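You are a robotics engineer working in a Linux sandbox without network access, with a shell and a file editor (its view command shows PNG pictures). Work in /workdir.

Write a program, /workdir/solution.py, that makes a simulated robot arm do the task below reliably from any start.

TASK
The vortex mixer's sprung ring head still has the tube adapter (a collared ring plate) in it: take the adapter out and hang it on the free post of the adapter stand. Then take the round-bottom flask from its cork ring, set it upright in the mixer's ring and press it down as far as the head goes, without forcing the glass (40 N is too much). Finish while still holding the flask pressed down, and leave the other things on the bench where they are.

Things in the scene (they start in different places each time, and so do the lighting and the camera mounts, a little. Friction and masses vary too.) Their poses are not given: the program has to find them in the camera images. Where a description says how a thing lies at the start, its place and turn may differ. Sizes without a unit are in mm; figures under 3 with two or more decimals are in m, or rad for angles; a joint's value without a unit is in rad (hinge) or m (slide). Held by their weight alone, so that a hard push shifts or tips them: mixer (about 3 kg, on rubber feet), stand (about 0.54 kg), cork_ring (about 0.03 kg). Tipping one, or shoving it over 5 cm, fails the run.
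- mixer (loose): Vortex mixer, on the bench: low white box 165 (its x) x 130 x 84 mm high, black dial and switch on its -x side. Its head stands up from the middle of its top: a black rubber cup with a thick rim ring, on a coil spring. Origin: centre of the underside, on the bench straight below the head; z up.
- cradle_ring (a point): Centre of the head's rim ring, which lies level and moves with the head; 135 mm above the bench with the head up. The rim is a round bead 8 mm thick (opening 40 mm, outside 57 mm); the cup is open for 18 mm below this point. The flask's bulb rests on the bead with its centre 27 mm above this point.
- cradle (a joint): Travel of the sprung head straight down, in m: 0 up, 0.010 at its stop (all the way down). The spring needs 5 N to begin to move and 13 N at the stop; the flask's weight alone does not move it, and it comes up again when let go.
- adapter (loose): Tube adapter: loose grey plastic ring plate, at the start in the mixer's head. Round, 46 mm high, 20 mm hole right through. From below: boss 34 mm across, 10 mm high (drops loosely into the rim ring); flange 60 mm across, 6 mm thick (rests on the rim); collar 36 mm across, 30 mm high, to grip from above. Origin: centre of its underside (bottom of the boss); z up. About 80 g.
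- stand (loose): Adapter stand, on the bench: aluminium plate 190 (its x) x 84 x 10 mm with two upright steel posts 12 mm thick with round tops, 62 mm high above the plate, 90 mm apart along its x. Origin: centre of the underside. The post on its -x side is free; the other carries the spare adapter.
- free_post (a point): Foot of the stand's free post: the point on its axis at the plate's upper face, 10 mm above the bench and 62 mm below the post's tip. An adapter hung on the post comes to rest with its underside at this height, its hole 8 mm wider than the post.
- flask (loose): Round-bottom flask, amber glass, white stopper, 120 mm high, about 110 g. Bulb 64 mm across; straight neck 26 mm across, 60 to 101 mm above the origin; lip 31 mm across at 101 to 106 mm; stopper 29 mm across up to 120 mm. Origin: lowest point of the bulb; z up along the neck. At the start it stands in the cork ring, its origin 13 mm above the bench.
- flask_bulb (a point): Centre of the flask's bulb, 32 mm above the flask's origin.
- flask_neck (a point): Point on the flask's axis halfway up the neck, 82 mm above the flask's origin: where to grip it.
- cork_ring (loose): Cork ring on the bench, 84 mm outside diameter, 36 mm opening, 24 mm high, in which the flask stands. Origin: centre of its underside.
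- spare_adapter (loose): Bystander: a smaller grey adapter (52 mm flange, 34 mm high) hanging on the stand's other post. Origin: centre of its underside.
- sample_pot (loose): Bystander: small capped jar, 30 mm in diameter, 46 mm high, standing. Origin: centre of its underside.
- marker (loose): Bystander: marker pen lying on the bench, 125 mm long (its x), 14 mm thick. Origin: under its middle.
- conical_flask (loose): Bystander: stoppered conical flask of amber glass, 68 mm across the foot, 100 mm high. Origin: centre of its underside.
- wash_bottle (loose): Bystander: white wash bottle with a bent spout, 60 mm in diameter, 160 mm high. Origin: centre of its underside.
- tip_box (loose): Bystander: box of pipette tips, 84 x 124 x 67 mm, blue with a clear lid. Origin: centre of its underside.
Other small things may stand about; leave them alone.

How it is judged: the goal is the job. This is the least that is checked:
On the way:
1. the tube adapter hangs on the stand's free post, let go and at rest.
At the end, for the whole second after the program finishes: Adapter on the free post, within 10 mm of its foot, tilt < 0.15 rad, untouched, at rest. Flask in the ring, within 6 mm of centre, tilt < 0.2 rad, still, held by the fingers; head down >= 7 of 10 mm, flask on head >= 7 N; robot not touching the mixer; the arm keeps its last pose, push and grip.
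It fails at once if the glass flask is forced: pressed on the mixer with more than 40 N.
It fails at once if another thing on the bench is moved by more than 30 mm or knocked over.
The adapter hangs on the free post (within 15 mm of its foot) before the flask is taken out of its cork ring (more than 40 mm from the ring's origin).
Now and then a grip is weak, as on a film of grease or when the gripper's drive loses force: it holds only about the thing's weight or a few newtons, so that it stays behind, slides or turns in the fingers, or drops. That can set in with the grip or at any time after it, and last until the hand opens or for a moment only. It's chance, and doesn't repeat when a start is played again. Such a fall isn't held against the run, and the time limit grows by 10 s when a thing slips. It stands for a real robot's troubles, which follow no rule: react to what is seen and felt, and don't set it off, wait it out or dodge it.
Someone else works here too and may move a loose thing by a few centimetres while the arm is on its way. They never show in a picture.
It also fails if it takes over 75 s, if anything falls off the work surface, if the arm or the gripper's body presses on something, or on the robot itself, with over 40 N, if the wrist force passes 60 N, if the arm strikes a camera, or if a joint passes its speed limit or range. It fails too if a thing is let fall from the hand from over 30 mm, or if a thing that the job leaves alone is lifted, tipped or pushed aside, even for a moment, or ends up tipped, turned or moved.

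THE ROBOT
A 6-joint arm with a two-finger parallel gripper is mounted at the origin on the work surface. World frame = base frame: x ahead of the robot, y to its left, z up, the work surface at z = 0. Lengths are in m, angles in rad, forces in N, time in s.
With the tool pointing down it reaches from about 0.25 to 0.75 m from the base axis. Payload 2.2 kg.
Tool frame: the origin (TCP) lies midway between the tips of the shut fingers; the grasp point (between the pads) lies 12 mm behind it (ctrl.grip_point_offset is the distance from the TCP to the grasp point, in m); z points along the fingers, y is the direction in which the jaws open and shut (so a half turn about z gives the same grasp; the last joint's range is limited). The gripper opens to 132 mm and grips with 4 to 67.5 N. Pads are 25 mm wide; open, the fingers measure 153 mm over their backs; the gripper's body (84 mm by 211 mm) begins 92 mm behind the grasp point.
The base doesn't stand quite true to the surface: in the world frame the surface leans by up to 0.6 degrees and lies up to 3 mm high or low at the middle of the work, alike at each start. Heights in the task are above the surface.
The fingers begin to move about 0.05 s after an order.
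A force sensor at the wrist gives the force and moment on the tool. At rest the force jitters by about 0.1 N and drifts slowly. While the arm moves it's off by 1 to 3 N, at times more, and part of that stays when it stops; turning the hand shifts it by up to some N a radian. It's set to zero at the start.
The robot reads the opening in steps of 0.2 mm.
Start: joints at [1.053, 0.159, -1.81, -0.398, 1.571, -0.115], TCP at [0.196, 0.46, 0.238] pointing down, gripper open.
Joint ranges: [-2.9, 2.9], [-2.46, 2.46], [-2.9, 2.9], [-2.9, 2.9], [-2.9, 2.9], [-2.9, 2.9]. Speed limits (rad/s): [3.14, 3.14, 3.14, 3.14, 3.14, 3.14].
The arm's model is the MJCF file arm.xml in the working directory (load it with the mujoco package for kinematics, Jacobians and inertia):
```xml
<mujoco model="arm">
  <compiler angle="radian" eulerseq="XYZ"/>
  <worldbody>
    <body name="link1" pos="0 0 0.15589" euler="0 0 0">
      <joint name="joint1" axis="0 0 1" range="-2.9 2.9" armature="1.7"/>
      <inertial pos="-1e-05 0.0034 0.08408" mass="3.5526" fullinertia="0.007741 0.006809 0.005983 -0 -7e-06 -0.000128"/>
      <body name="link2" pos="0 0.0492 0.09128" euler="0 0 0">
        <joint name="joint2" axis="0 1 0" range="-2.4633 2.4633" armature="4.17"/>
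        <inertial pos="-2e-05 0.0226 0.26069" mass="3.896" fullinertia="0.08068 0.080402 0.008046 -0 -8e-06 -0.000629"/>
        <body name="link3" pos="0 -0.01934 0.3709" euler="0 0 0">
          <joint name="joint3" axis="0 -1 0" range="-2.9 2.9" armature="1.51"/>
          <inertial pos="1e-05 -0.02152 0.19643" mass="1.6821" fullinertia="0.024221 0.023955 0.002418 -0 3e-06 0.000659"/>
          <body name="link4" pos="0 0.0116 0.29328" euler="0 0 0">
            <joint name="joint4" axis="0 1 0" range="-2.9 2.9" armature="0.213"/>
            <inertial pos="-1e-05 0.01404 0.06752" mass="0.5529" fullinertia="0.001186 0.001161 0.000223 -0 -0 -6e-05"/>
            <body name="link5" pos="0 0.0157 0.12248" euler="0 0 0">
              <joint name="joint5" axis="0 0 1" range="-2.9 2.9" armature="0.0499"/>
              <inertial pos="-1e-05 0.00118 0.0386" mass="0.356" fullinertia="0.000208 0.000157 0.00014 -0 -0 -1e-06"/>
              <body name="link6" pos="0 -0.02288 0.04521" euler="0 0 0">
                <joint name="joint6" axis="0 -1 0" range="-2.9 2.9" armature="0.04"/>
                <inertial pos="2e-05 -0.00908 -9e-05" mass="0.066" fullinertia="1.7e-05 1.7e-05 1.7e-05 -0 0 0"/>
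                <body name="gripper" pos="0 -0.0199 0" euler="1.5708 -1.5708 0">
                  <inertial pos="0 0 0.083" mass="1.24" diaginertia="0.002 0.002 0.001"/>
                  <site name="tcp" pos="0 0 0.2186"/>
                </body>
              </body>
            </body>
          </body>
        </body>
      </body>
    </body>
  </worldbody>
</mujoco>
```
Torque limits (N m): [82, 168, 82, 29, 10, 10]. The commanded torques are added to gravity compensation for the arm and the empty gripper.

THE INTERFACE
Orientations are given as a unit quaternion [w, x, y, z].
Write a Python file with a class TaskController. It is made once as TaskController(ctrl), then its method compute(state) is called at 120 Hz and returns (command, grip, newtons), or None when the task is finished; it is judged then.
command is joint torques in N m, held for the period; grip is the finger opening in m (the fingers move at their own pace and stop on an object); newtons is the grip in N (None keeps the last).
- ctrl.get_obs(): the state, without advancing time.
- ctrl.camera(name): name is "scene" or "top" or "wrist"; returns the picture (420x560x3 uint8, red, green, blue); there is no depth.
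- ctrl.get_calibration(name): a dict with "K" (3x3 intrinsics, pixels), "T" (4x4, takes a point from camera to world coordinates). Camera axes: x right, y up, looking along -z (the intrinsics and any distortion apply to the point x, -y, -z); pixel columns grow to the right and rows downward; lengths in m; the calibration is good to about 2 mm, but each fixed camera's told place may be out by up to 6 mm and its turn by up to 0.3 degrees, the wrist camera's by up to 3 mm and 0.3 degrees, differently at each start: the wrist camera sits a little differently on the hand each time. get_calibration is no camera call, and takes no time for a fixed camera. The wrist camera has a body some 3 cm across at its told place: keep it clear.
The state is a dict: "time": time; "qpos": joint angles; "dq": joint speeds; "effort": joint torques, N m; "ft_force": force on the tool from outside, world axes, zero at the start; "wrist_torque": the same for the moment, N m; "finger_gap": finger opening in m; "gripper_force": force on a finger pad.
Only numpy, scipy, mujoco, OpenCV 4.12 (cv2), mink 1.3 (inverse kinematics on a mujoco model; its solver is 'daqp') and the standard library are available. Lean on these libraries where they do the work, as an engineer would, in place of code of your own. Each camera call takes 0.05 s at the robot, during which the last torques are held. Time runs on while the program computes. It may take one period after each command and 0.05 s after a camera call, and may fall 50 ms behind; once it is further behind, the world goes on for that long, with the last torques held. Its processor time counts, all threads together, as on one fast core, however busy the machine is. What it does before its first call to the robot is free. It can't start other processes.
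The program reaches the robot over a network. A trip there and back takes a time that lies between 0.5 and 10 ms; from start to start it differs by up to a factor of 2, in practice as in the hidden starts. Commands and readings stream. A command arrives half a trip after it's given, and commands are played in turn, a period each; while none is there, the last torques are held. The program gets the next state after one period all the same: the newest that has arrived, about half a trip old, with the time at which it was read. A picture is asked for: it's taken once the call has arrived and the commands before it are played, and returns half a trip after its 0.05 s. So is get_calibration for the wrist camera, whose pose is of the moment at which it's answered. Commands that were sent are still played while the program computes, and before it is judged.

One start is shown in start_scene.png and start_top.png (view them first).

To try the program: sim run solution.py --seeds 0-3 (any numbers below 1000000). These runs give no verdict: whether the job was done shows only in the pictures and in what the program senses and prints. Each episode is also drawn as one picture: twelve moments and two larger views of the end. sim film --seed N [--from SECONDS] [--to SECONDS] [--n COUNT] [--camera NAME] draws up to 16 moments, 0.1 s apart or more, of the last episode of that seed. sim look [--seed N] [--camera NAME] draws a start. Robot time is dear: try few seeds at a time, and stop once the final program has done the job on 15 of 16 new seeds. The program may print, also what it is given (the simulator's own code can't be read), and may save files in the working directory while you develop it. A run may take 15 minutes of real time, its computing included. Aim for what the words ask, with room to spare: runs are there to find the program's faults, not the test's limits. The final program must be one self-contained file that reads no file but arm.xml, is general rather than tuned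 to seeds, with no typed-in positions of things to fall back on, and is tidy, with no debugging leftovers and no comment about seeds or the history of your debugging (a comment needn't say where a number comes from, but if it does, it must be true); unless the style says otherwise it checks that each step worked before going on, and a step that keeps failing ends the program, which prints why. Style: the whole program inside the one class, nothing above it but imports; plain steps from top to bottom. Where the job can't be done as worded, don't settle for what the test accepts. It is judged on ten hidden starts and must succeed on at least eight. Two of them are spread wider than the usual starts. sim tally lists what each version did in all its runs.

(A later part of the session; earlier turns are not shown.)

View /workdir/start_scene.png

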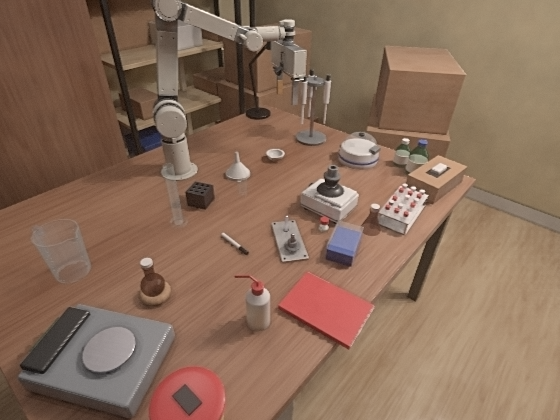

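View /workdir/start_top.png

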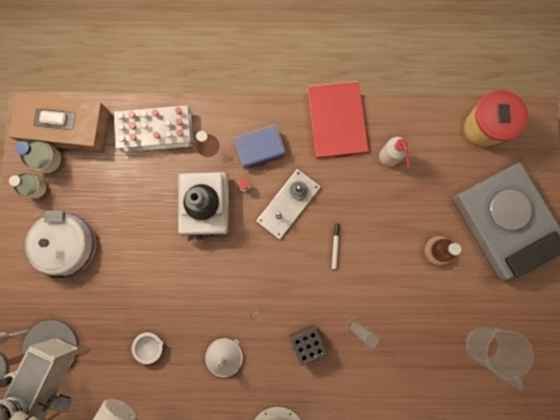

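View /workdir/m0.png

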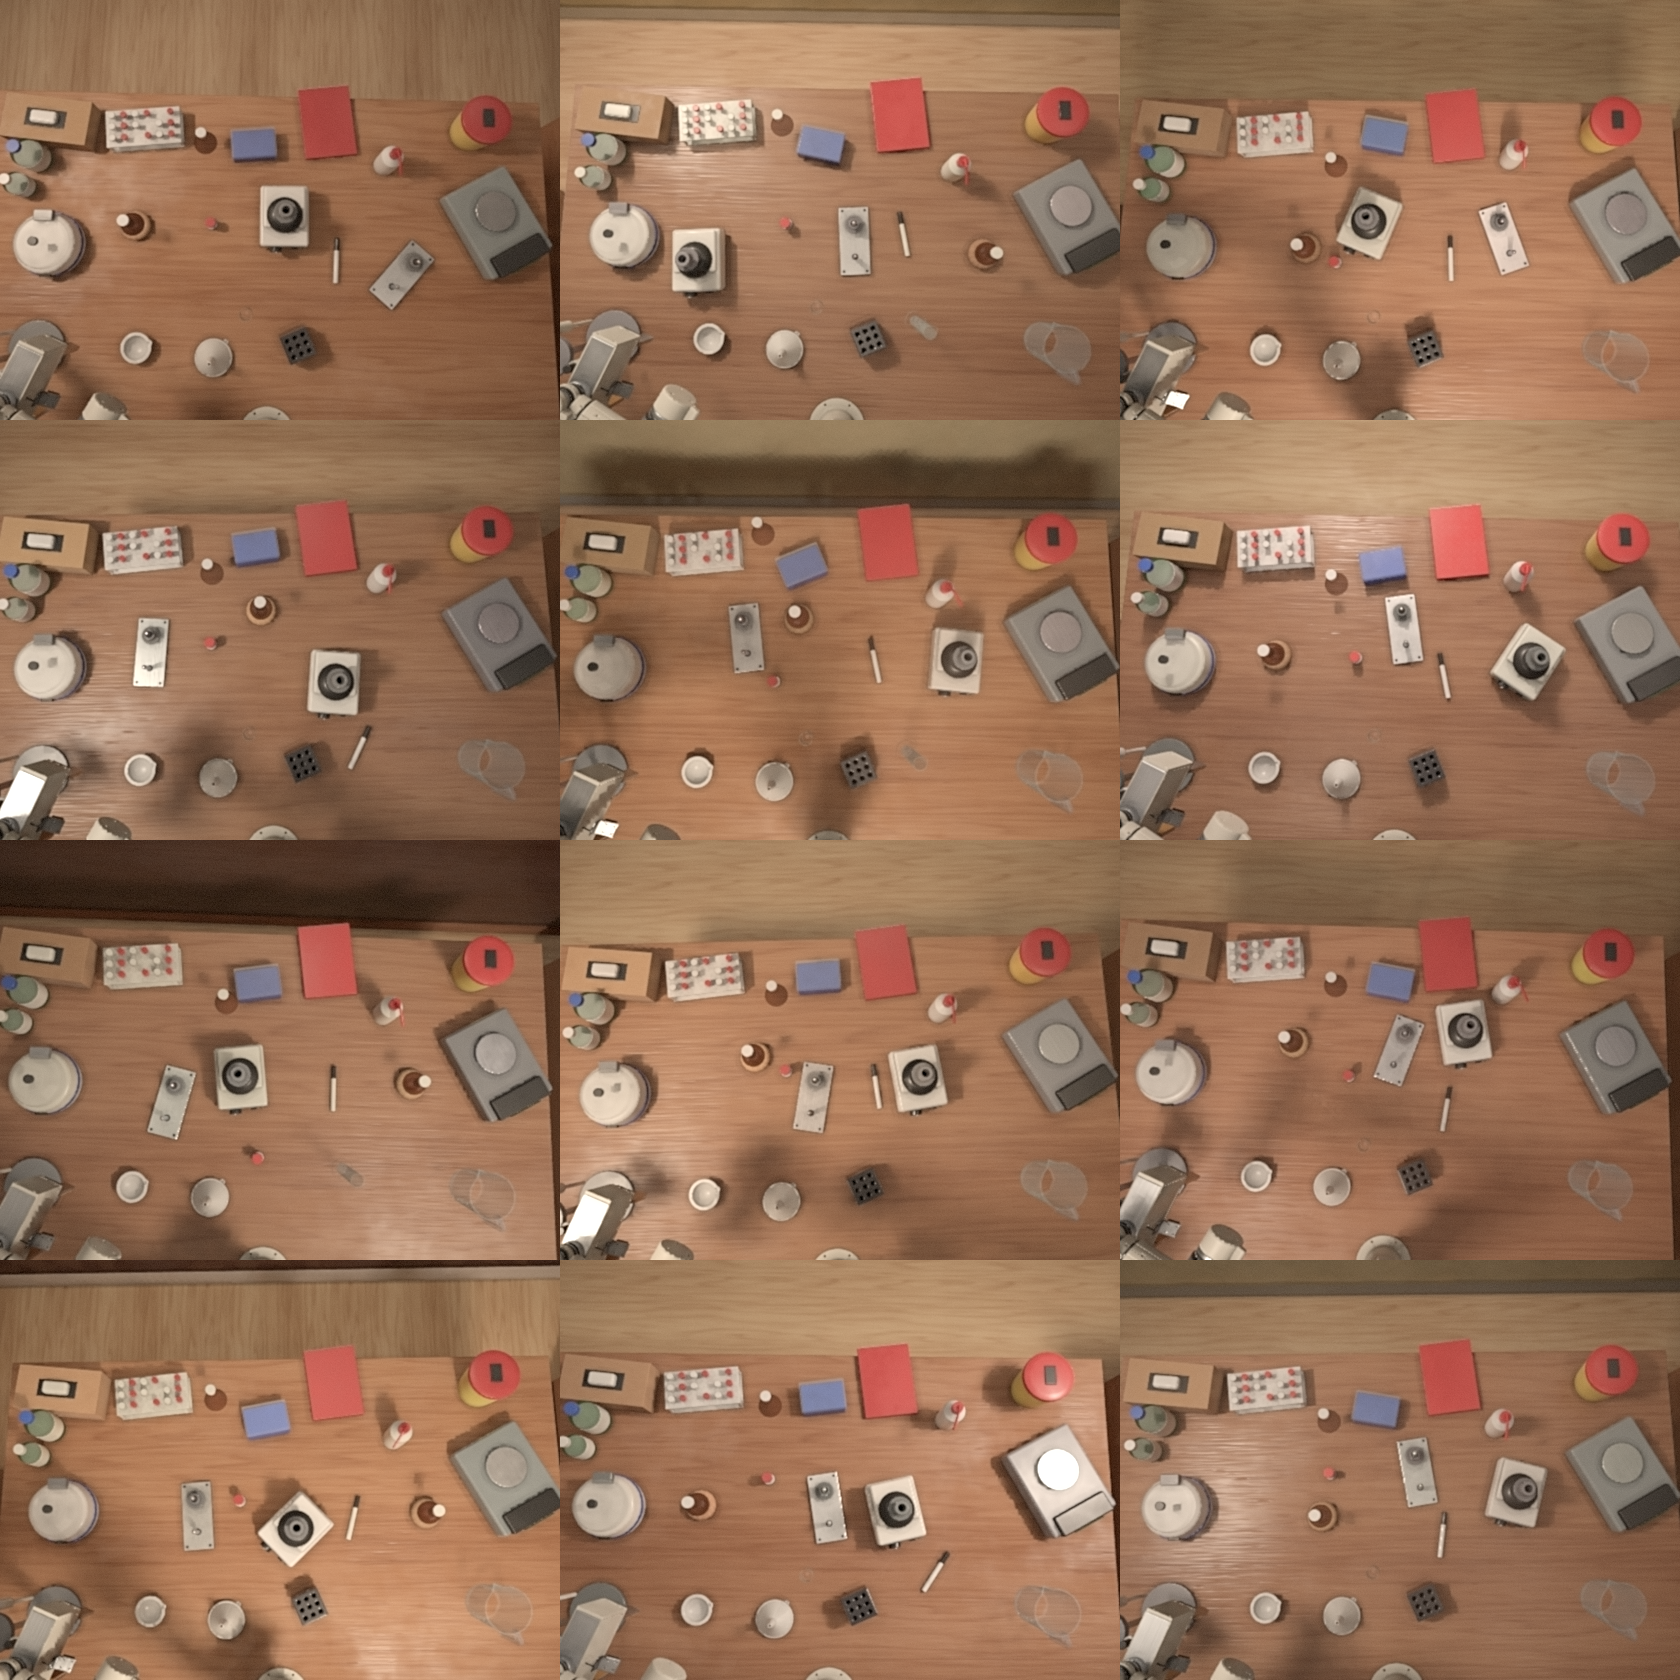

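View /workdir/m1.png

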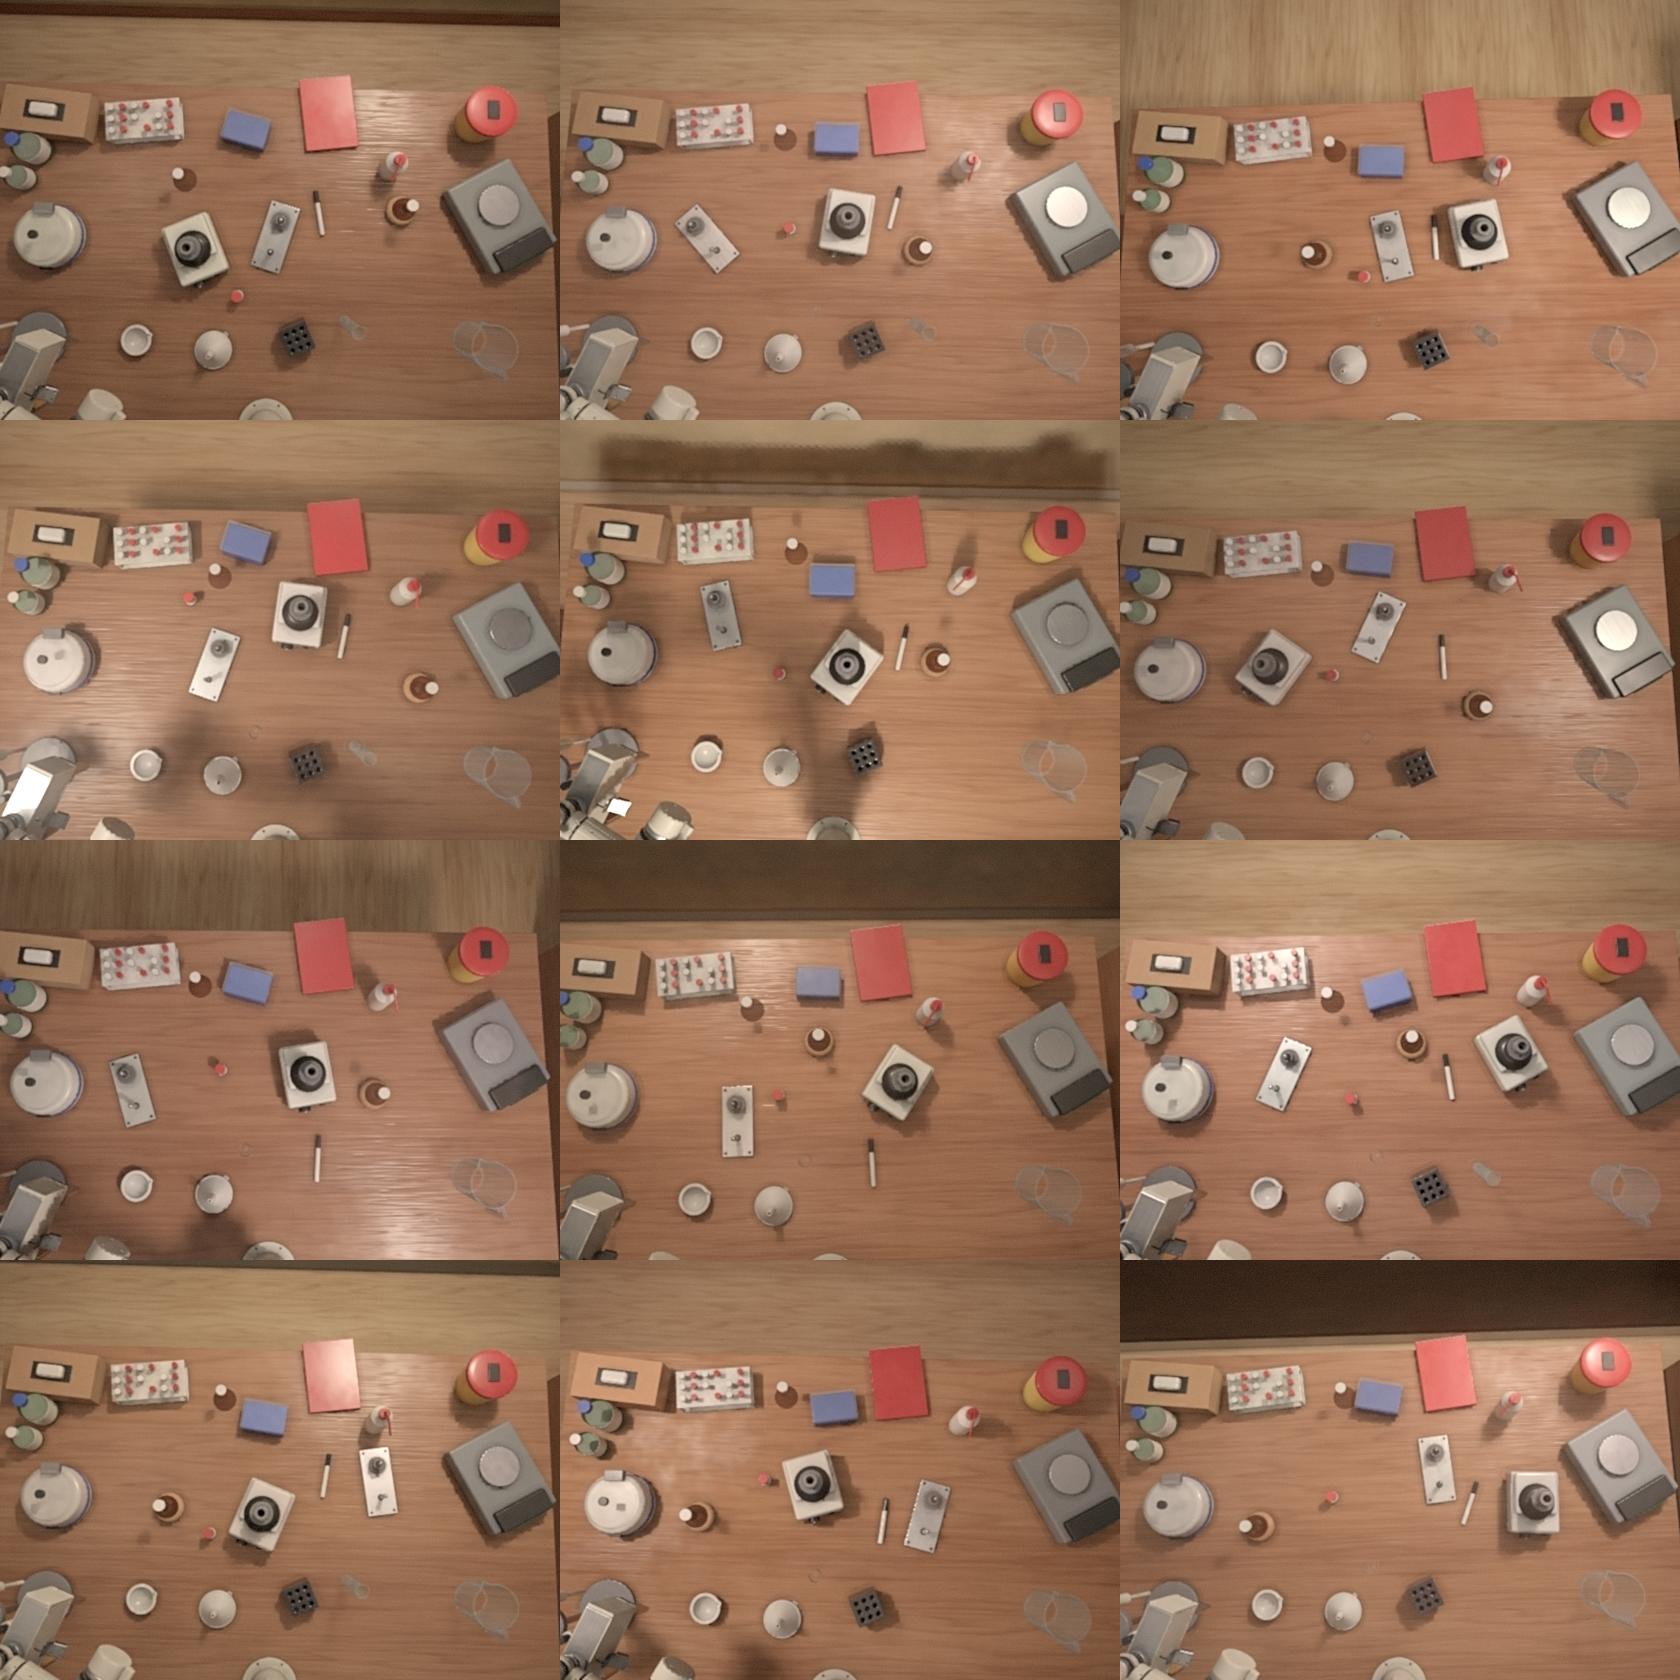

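```bash
cd /workdir; cat > t1.py <<'E'
import pickle,glob,numpy as np,mujoco,cv2
np.set_printoptions(precision=4,suppress=True)
m=mujoco.MjModel.from_xml_path('arm.xml');d=mujoco.MjData(m)
D=pickle.load(open(sorted(glob.glob('data/cap*'))[0],'rb'))
d.qpos[:]=D['st']['qpos'];mujoco.mj_forward(m,d)
T=np.eye(4);T[:3,:3]=d.site_xmat[0].reshape(3,3);T[:3,3]=d.site_xpos[0];print(T);print(np.linalg.inv(T)@D['wrist'][1]['T'])
M=np.zeros((6,6));mujoco.mj_fullM(m,M,d.qM) if mujoco.__version__<'3.9' and False else None
print(mujoco.__version__)
for i in range(6):
    v=np.zeros(6);e=np.eye(6)[i].copy();mujoco.mj_mulM(m,d,v,e);print(v)
def bp(n,u,v,z):
    K,T=D[n][1]['K'],D[n][1]['T'];r=T[:3,:3]@np.array([(u-K[0,2])/K[0,0],-(v-K[1,2])/K[1,1],-1]);return T[:3,3]+r*(z-T[2,3])/r[2]
for n,u,v,z in[('mixer',198,197,.171),('post',279,217,.01),('flask',455,249,.133),('wash',402,145,.16),('cyl',355,328,0),('pip',48,345,0),('beaker',485,348,0),('corner',10,92,0),('corner',545,95,0)]:print(n,bp('top',u,v,z))
cv2.imwrite('z.png',cv2.resize(D['top'][0][110:300,160:480,::-1],None,fx=4,fy=4,interpolation=cv2.INTER_CUBIC))
E
python t1.py
```

View /workdir/z.png

```text
[[ 0.392   0.92   -0.0011  0.1958]
 [ 0.92   -0.392  -0.0019  0.4595]
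 [-0.0022 -0.0003 -1.      0.2376]
 [ 0.      0.      0.      1.    ]]
[[ 0.0012  0.9703  0.2419  0.0769]
 [ 1.     -0.0012 -0.0005  0.0173]
 [-0.0002  0.2419 -0.9703 -0.1976]
 [ 0.      0.      0.      1.    ]]
3.10.0
[ 2.3645 -0.0996 -0.0242  0.0091  0.0783 -0.001 ]
[-0.0996  5.3559 -0.4305  0.1347  0.      0.    ]
[-0.0242 -0.4305  2.0664 -0.1743 -0.      0.    ]
[ 0.0091  0.1347 -0.1743  0.2846  0.     -0.    ]
[ 0.0783  0.     -0.      0.      0.0717  0.    ]
[-0.001  0.     0.    -0.     0.     0.041]
mixer [0.6204 0.1917 0.171 ]
post [ 0.5874 -0.0085  0.01  ]
flask [ 0.4801 -0.4526  0.133 ]
wash [ 0.7464 -0.3272  0.16  ]
cyl [ 0.2764 -0.2114  0.    ]
pip [0.2474 0.6327 0.    ]
beaker [ 0.2163 -0.5637  0.    ]
corner [0.9803 0.7843 0.    ]
corner [ 0.9358 -0.8009  0.    ]
```

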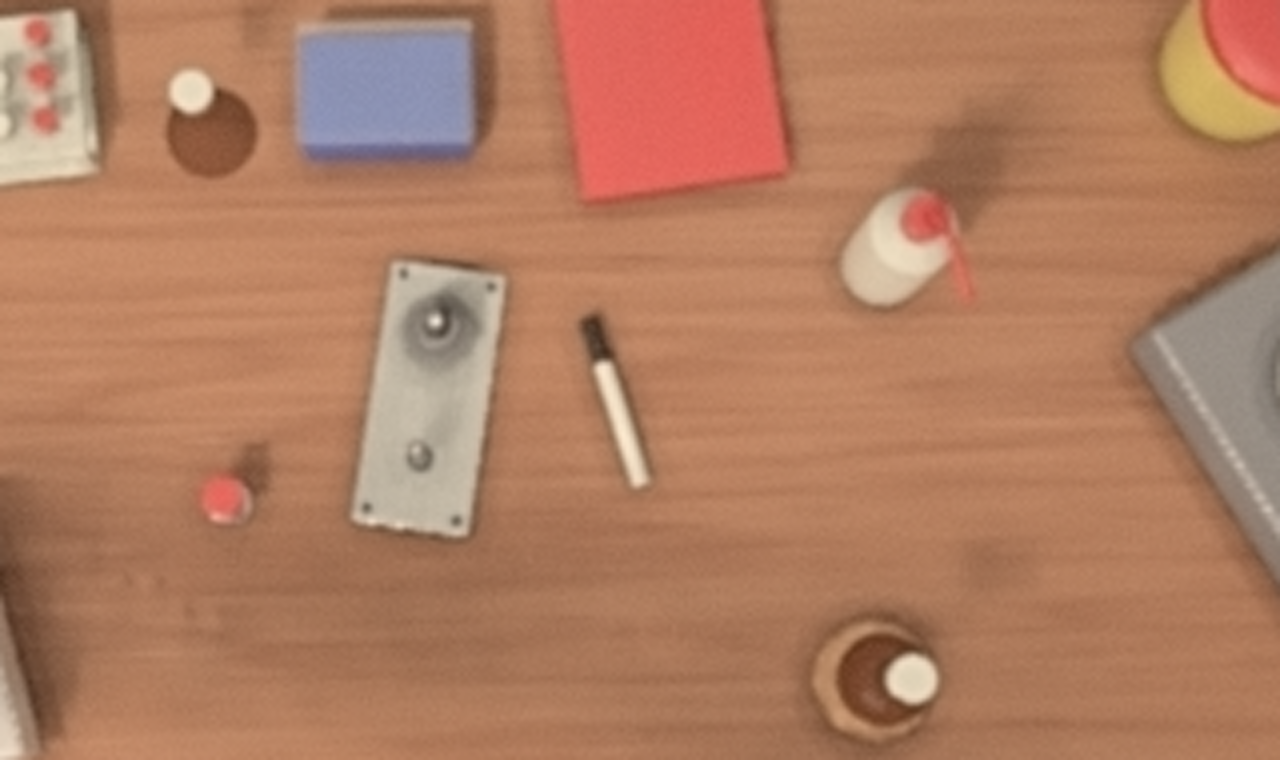

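```bash
cd /workdir; cat > coarse.py <<'E'
import pickle,glob,numpy as np,cv2,time
np.set_printoptions(precision=3,suppress=True)
D=pickle.load(open(sorted(glob.glob('data/cap*'))[0],'rb'))
cal=D['top'][1]
STEP=0.003; X0,X1,Y0,Y1=0.15,0.90,-0.66,0.66
def rect(img,cal,z):
    K,T=cal['K'],cal['T']
    P=K@np.diag([1,-1,-1])@np.linalg.inv(T)[:3]
    H=P@np.array([[0,STEP,X0],[STEP,0,Y0],[0,0,z],[0,0,1]])
    return cv2.warpPerspective(img,H,(int((Y1-Y0)/STEP),int((X1-X0)/STEP)),flags=cv2.INTER_LINEAR|cv2.WARP_INVERSE_MAP,borderMode=cv2.BORDER_REPLICATE)
out=[]
for s in [2,3,7,12,19,20,24,25]:
    im=cv2.imread(f'looks/top_{s}.png')[:,:,::-1].astype(np.float32)+4
    r=rect(im,cal,0.01)
    L=np.log(r)
    a=L[...,0]-L[...,1]; b=L[...,1]-L[...,2]
    print(s,np.median(a),np.median(b),np.median(r,(0,1)))
    g=L.mean(2);g-=np.median(g)
    out.append(np.hstack([r[...,::-1],np.dstack([np.clip(a/np.median(a)*160,0,255)]*3),np.dstack([np.clip(b/np.median(b)*128,0,255)]*3),np.dstack([np.clip(g*128+128,0,255)]*3)]))
cv2.imwrite('z.png',np.vstack(out))
E
python coarse.py
```

View /workdir/z.png

```text
2 0.3495183 0.31903815 [152.133 107.899  78.68 ]
3 0.3023007 0.2652166 [160.578 118.959  91.066]
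7 0.31630182 0.24378395 [160.629 117.469  92.938]
12 0.33417892 0.27479506 [172.234 123.548  94.48 ]
19 0.32004 0.26223803 [157.365 114.229  88.113]
20 0.3261137 0.23098922 [160.156 116.007  91.703]
24 0.33682036 0.2931211 [161.699 115.508  86.656]
25 0.3065052 0.2539854 [174.172 128.651 100.07 ]
[ WARN:0@0.240] global loadsave.cpp:1063 imwrite_ Unsupported depth image for selected encoder is fallbacked to CV_8U.
```

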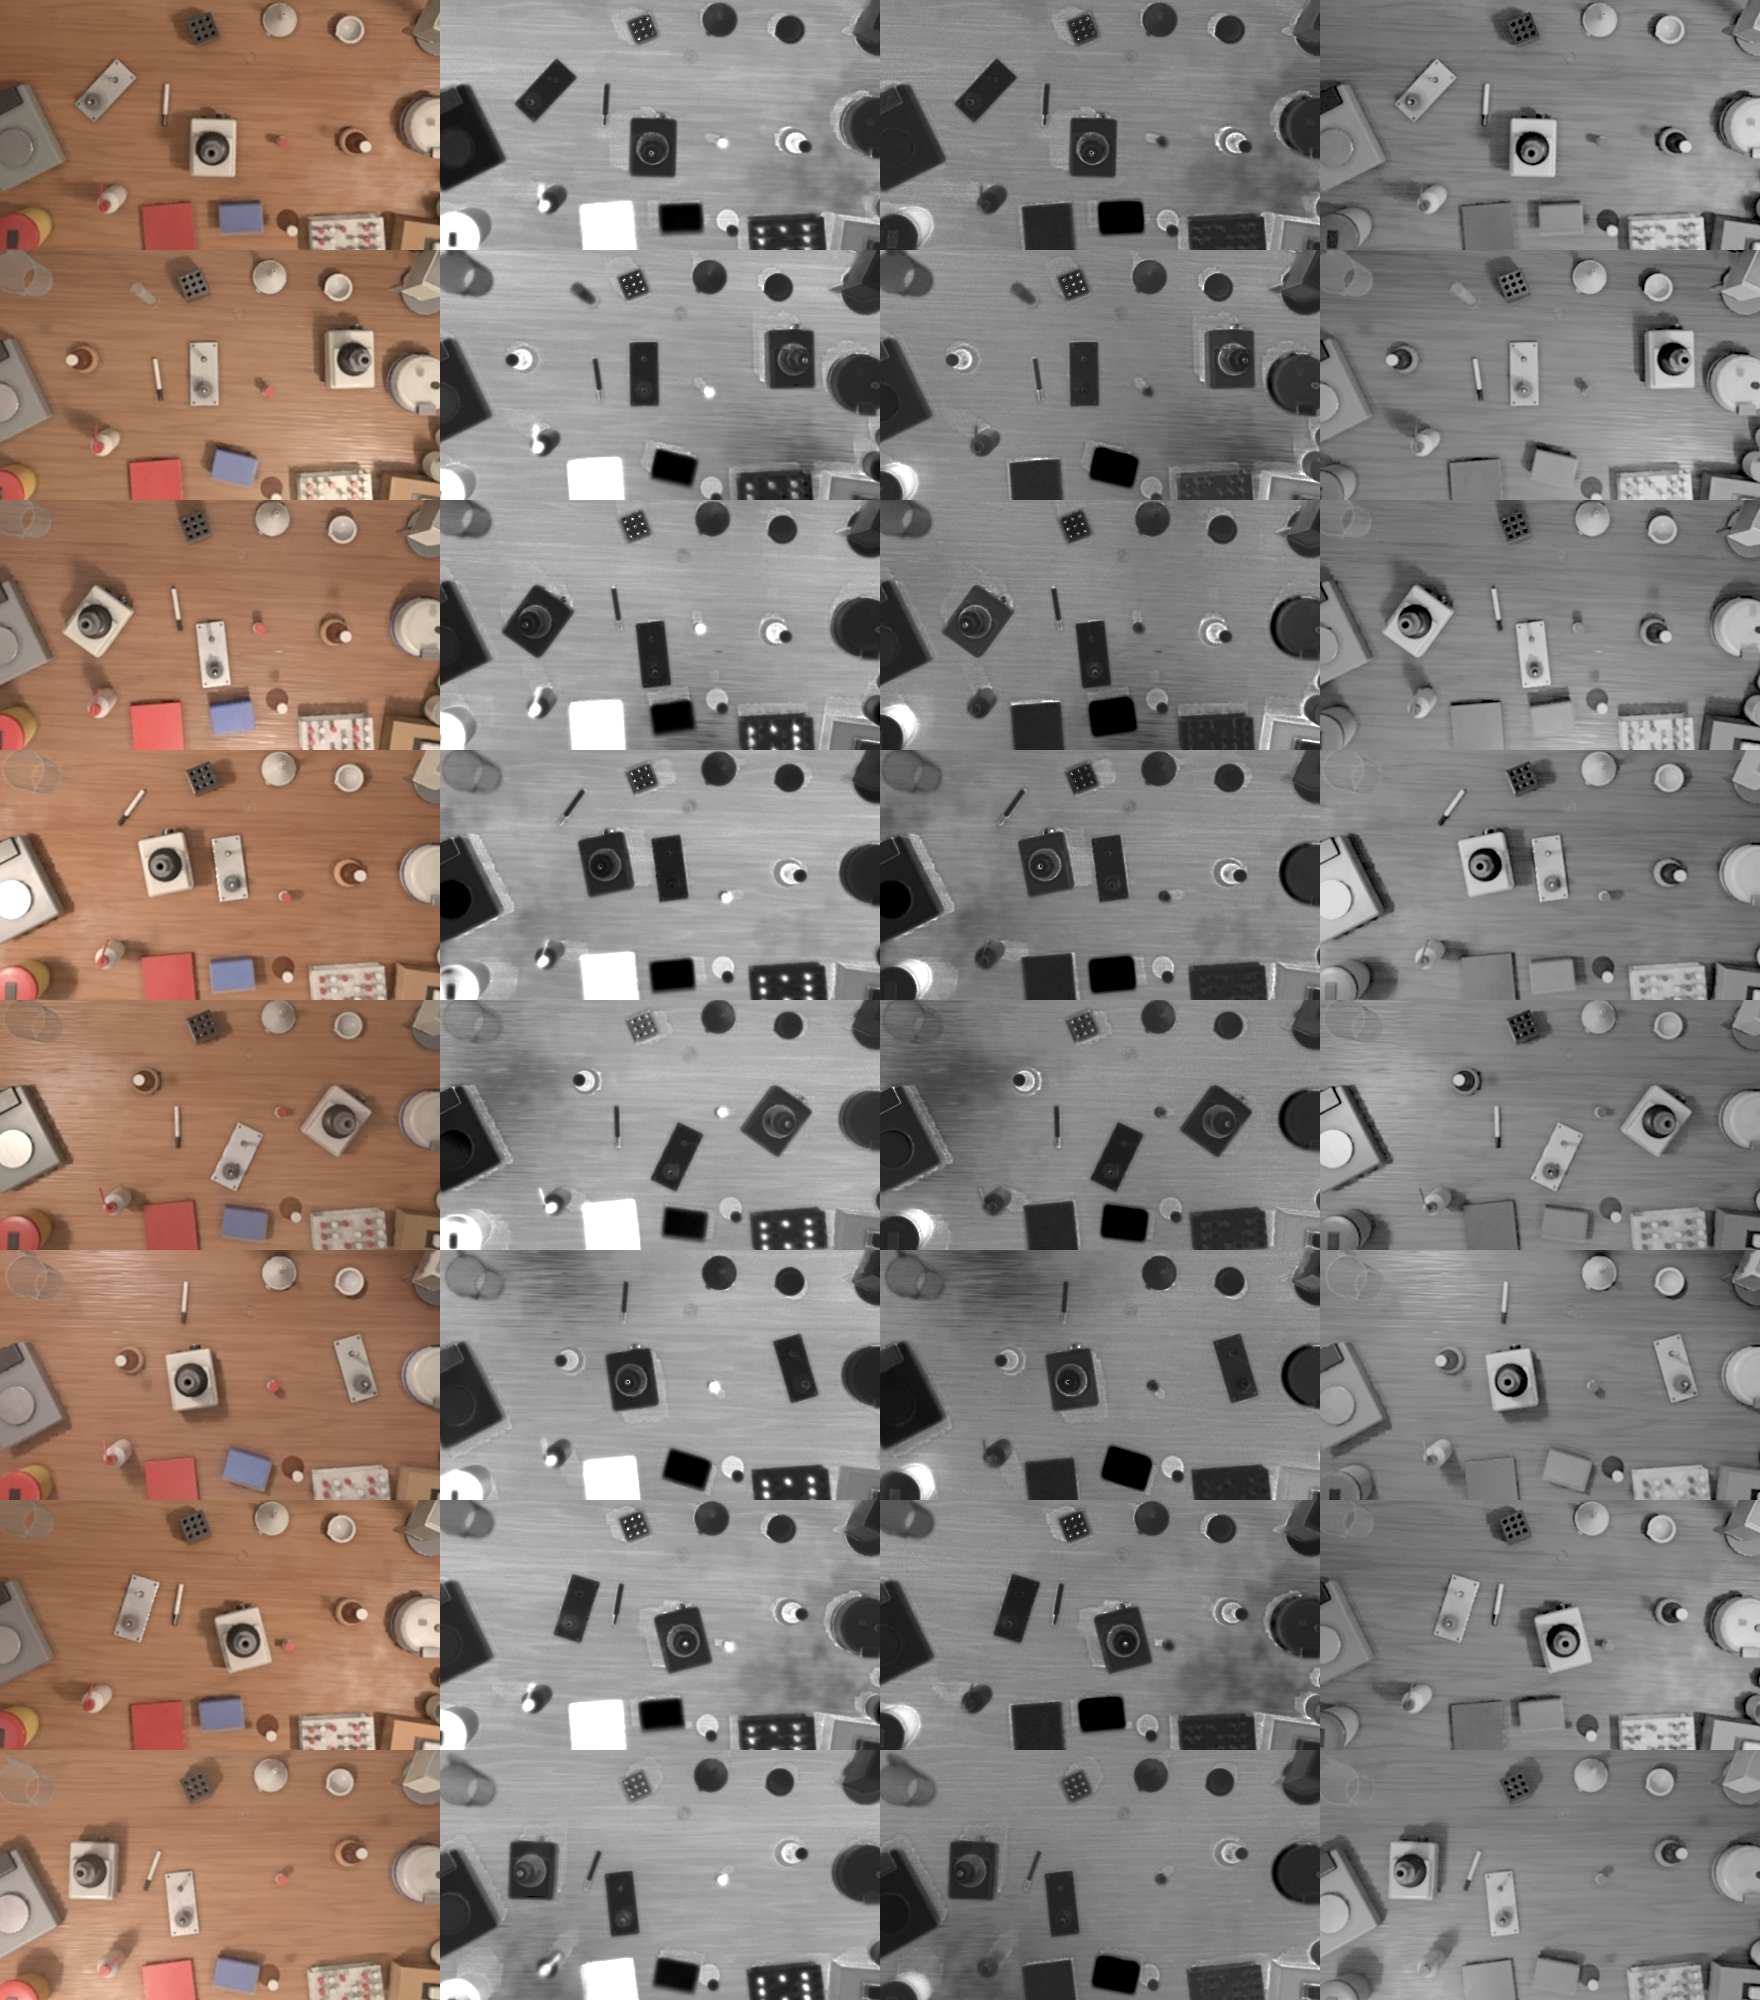

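```bash
cd /workdir; for s in $(seq 26 49); do f=$(sim look --seed $s --camera top | awk '{print $2}'); mv $f looks/top_$s.png; done
cat > coarse.py <<'E'
import pickle,glob,numpy as np,cv2,time
np.set_printoptions(precision=3,suppress=True)
STEP=0.003; X0,X1,Y0,Y1=0.15,0.90,-0.69,0.69
def proj(cal): return cal['K']@np.diag([1,-1,-1])@np.linalg.inv(cal['T'])[:3]
def rect(img,P,z):
    H=P@np.array([[0,STEP,X0],[STEP,0,Y0],[0,0,z],[0,0,1]])
    return cv2.warpPerspective(img,H,(int((Y1-Y0)/STEP),int((X1-X0)/STEP)),flags=cv2.INTER_LINEAR|cv2.WARP_INVERSE_MAP,borderMode=cv2.BORDER_REPLICATE)
def coarse(img,cal):
    P=proj(cal)
    L=np.log(cv2.GaussianBlur(img.astype(np.float32),(0,0),0.6)+8)
    red=L[...,0]-L[...,1]; yel=L[...,1]-L[...,2]; g=L.mean(2)
    red/=np.median(rect(red,P,0)); yel/=np.median(rect(yel,P,0)); g-=np.median(rect(g,P,0))
    grey=np.clip((0.75-red)/0.35,0,1)
    gx,gy=np.mgrid[-40:41,-40:41]*STEP; r=np.hypot(gx,gy)
    X,Y=np.meshgrid(X0+STEP*np.arange(int((X1-X0)/STEP)),Y0+STEP*np.arange(int((Y1-Y0)/STEP)),indexing='ij')
    reach=(np.hypot(X,Y)>.25)&(np.hypot(X,Y)<.80)
    def mean(f,z,m): return cv2.filter2D(rect(f,P,z),-1,(m/m.sum()).astype(np.float32))
    def best(s):
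        s=np.where(reach,s,-9);i=np.unravel_index(s.argmax(),s.shape);p=np.array([X[i],Y[i]])
        return p,s[i],np.where(np.hypot(X-p[0],Y-p[1])>.06,s,-9).max()
    res={}
    ring=(r>.05)&(r<.06)
    res['mixer']=best(np.clip(mean(g,.088,ring)-mean(g,.095,r<.04),0,1)*mean(grey,.084,ring))
    S=[]
    angs=np.radians(np.arange(0,180,6))
    for a in angs:
        u=np.abs(gx*np.cos(a)+gy*np.sin(a));v=np.abs(-gx*np.sin(a)+gy*np.cos(a));d=np.maximum(u-.095,v-.042)
        k=(d<0)/(d<0).sum()-((d>0)&(d<.015))/((d>0)&(d<.015)).sum()
        S.append(cv2.filter2D(rect(grey,P,.01),-1,k.astype(np.float32)))
    S=np.array(S);p,s,s2=best(S.max(0));i=np.round((p-[X0,Y0])/STEP).astype(int);a=angs[S[:,i[0],i[1]].argmax()]
    G=mean(g,.02,r<.024);e=np.round(np.array([np.cos(a),np.sin(a)])*.045/STEP).astype(int)
    dd=G[tuple(i-e)]-G[tuple(i+e)]
    if dd<0:a-=np.pi
    res['stand']=(p,s,s2,a,abs(dd))
    white=grey*np.clip(g/0.2+0.5,0,1)
    amber=np.clip((red-1.0)/0.4,0,1)*np.clip(-g/.3,0,1)
    cork=np.clip((yel-red+0.05)/0.3,0,1)*(1-grey)
    st=mean(white,.133,r<.012)-mean(white,.133,(r>.018)&(r<.026))
    res['flask']=best(np.clip(st,0,1)*mean(amber,.045,r<.03)*(mean(cork,.018,(r>.033)&(r<.042))+.05))
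    return res,P
if __name__=='__main__':
  D=pickle.load(open(sorted(glob.glob('data/cap*'))[0],'rb'));cal=D['top'][1];out=[]
  for s in range(2,50):
    im=cv2.imread(f'looks/top_{s}.png');t=time.time();res,P=coarse(im[:,:,::-1],cal);t=time.time()-t
    print(s,'%.2f'%t,*[f"{k} {v[0]} {np.array(v[1:])}" for k,v in res.items()])
    for k,z,c in(('mixer',.1,(0,255,0)),('stand',.01,(255,0,0)),('flask',.133,(0,255,255))):
        p=res[k][0]
        if k=='stand':p=p-.045*np.array([np.cos(res[k][3]),np.sin(res[k][3])])
        u=P@[*p,z,1];cv2.circle(im,tuple((u[:2]/u[2]).astype(int)),14,c,2)
    out.append(cv2.resize(im[110:330,70:490],None,fx=.75,fy=.75))
  cv2.imwrite('z.png',np.vstack([np.hstack(out[i*6:i*6+6]) for i in range(8)]))
E
python coarse.py
```

View /workdir/z.png

```text
2 0.35 mixer [ 0.582 -0.024] [0.767 0.244] stand [ 0.42  -0.345] [ 0.929  0.628 -0.733  0.384] flask [0.57 0.39] [0.279 0.013]
3 0.30 mixer [0.468 0.372] [0.877 0.262] stand [ 0.522 -0.048] [0.951 0.619 0.    0.356] flask [ 0.471 -0.405] [0.258 0.014]
4 0.30 mixer [0.57  0.072] [0.606 0.323] stand [ 0.522 -0.3  ] [0.927 0.583 0.314 0.448] flask [0.507 0.252] [0.304 0.136]
5 0.29 mixer [ 0.456 -0.153] [0.701 0.26 ] stand [0.552 0.354] [ 0.821  0.619 -0.105  0.673] flask [0.663 0.039] [0.346 0.147]
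6 0.30 mixer [ 0.513 -0.321] [0.506 0.257] stand [0.591 0.255] [0.91  0.569 0.105 0.293] flask [0.639 0.105] [0.173 0.013]
7 0.32 mixer [ 0.504 -0.351] [0.72  0.233] stand [ 0.612 -0.021] [0.885 0.632 0.105 0.478] flask [0.543 0.336] [0.44  0.026]
8 0.35 mixer [0.531 0.096] [0.582 0.227] stand [0.468 0.294] [ 0.848  0.62  -0.314  0.293] flask [ 0.504 -0.375] [0.474 0.121]
9 0.30 mixer [ 0.519 -0.219] [0.639 0.241] stand [0.477 0.066] [ 0.903  0.572 -0.209  0.319] flask [0.594 0.225] [0.311 0.145]
10 0.29 mixer [ 0.645 -0.186] [0.614 0.271] stand [ 0.609 -0.009] [ 0.9    0.605 -0.419  0.33 ] flask [0.633 0.288] [0.344 0.058]
11 0.28 mixer [ 0.444 -0.048] [0.808 0.307] stand [0.483 0.222] [0.921 0.585 0.    0.336] flask [ 0.48  -0.411] [0.285 0.01 ]
12 0.28 mixer [ 0.486 -0.156] [0.838 0.249] stand [0.504 0.027] [0.881 0.595 0.105 0.376] flask [0.513 0.378] [0.211 0.071]
13 0.29 mixer [ 0.531 -0.324] [0.564 0.286] stand [ 0.603 -0.06 ] [0.873 0.584 0.105 0.395] flask [0.48  0.207] [0.354 0.06 ]
14 0.30 mixer [0.495 0.219] [0.682 0.211] stand [0.534 0.003] [ 0.907  0.605 -0.314  0.287] flask [ 0.594 -0.348] [0.425 0.081]
15 0.30 mixer [ 0.567 -0.03 ] [0.607 0.187] stand [0.537 0.366] [0.915 0.557 0.733 0.379] flask [ 0.489 -0.225] [0.164 0.016]
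16 0.29 mixer [ 0.534 -0.216] [0.817 0.249] stand [0.507 0.015] [0.932 0.615 0.209 0.377] flask [0.486 0.222] [0.25  0.154]
17 0.28 mixer [ 0.642 -0.066] [0.552 0.255] stand [0.516 0.174] [ 0.845  0.569 -0.314  0.503] flask [ 0.435 -0.39 ] [0.323 0.091]
18 0.30 mixer [ 0.501 -0.027] [0.68  0.304] stand [0.66 0.33] [0.914 0.572 0.209 0.209] flask [ 0.51  -0.273] [0.185 0.01 ]
19 0.28 mixer [0.504 0.333] [0.56  0.168] stand [0.618 0.051] [ 0.898  0.563 -0.419  0.506] flask [ 0.393 -0.222] [0.332 0.073]
20 0.30 mixer [ 0.534 -0.081] [0.773 0.205] stand [0.504 0.405] [0.89  0.581 0.314 0.369] flask [ 0.477 -0.27 ] [0.12  0.019]
21 0.29 mixer [ 0.507 -0.165] [0.65  0.192] stand [0.417 0.279] [0.908 0.668 0.    0.435] flask [0.63  0.045] [0.185 0.015]
22 0.28 mixer [ 0.582 -0.312] [0.647 0.208] stand [0.549 0.318] [ 0.84   0.604 -0.419  0.528] flask [ 0.624 -0.042] [0.405 0.03 ]
23 0.31 mixer [0.477 0.042] [0.703 0.301] stand [ 0.57  -0.288] [0.913 0.579 0.105 0.503] flask [0.507 0.3  ] [0.477 0.032]
24 0.30 mixer [0.558 0.063] [0.685 0.237] stand [ 0.474 -0.252] [ 0.916  0.594 -0.314  0.355] flask [0.483 0.381] [0.248 0.012]
25 0.30 mixer [ 0.501 -0.366] [0.593 0.189] stand [ 0.609 -0.117] [0.903 0.592 0.105 0.34 ] flask [0.456 0.381] [0.16  0.008]
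26 0.32 mixer [0.591 0.402] [0.612 0.262] stand [0.651 0.012] [ 0.915  0.599 -0.105  0.29 ] flask [ 0.465 -0.303] [0.163 0.096]
27 0.32 mixer [0.597 0.084] [0.768 0.294] stand [ 0.507 -0.183] [0.919 0.6   0.105 0.291] flask [0.498 0.321] [0.403 0.01 ]
28 0.32 mixer [0.588 0.261] [0.679 0.224] stand [ 0.606 -0.018] [0.879 0.6   0.524 0.507] flask [ 0.432 -0.279] [0.363 0.095]
29 0.29 mixer [0.576 0.099] [0.76  0.181] stand [ 0.573 -0.342] [0.917 0.592 0.    0.391] flask [0.441 0.267] [0.222 0.068]
30 0.37 mixer [ 0.483 -0.3  ] [0.797 0.18 ] stand [0.519 0.237] [0.903 0.7   0.105 0.338] flask [ 0.426 -0.003] [0.166 0.098]
31 0.27 mixer [ 0.531 -0.219] [0.799 0.279] stand [0.639 0.042] [0.926 0.628 0.733 0.388] flask [0.573 0.282] [0.361 0.149]
32 0.30 mixer [0.615 0.012] [0.709 0.308] stand [0.531 0.402] [ 0.772  0.607 -0.105  0.606] flask [ 0.522 -0.324] [0.462 0.092]
33 0.31 mixer [ 0.564 -0.315] [0.636 0.301] stand [0.519 0.087] [ 0.865  0.608 -0.105  0.404] flask [0.537 0.222] [0.182 0.132]
34 0.31 mixer [ 0.51  -0.051] [0.646 0.207] stand [0.426 0.369] [0.896 0.607 0.105 0.444] flask [ 0.444 -0.303] [0.261 0.056]
35 0.30 mixer [ 0.459 -0.207] [0.508 0.295] stand [0.402 0.393] [ 0.883  0.572 -0.419  0.415] flask [ 0.579 -0.003] [0.152 0.075]
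36 0.27 mixer [0.465 0.246] [0.568 0.146] stand [ 0.45  -0.348] [ 0.934  0.605 -0.628  0.347] flask [0.597 0.027] [0.22  0.034]
37 0.27 mixer [0.441 0.048] [0.783 0.417] stand [ 0.45  -0.405] [0.879 0.636 0.314 0.463] flask [0.573 0.309] [0.144 0.123]
38 0.26 mixer [0.477 0.051] [0.653 0.308] stand [0.486 0.351] [0.911 0.563 0.209 0.407] flask [ 0.471 -0.408] [0.378 0.019]
39 0.27 mixer [0.591 0.33 ] [0.774 0.217] stand [ 0.561 -0.318] [ 0.868  0.589 -0.209  0.581] flask [ 0.429 -0.063] [0.283 0.108]
40 0.34 mixer [0.507 0.222] [0.728 0.457] stand [ 0.504 -0.192] [ 0.914  0.599 -0.105  0.49 ] flask [ 0.558 -0.054] [0.282 0.124]
41 0.33 mixer [ 0.465 -0.312] [0.539 0.146] stand [0.465 0.342] [0.863 0.61  0.419 0.49 ] flask [ 0.654 -0.087] [0.278 0.013]
42 0.31 mixer [0.606 0.066] [0.58  0.172] stand [ 0.402 -0.231] [0.904 0.579 0.209 0.315] flask [0.507 0.372] [0.184 0.043]
43 0.25 mixer [0.459 0.18 ] [0.715 0.265] stand [ 0.582 -0.21 ] [0.873 0.6   0.314 0.383] flask [0.531 0.003] [0.292 0.006]
44 0.26 mixer [0.441 0.366] [0.904 0.251] stand [ 0.588 -0.204] [ 0.915  0.587 -0.105  0.273] flask [ 0.414 -0.051] [0.229 0.055]
45 0.28 mixer [ 0.606 -0.345] [0.595 0.293] stand [0.516 0.027] [0.868 0.599 0.105 0.612] flask [0.597 0.339] [0.494 0.106]
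46 0.28 mixer [ 0.489 -0.018] [0.763 0.252] stand [ 0.591 -0.255] [0.92  0.6   0.    0.431] flask [0.516 0.258] [0.353 0.01 ]
47 0.27 mixer [0.57  0.348] [0.801 0.2  ] stand [0.573 0.03 ] [0.888 0.608 0.105 0.388] flask [ 0.504 -0.399] [0.381 0.013]
48 0.28 mixer [0.552 0.117] [0.729 0.249] stand [0.51 0.3 ] [0.865 0.599 0.    0.551] flask [ 0.594 -0.306] [0.32  0.011]
49 0.33 mixer [0.585 0.336] [0.773 0.235] stand [ 0.603 -0.3  ] [0.894 0.612 0.105 0.358] flask [ 0.609 -0.102] [0.237 0.009]
```

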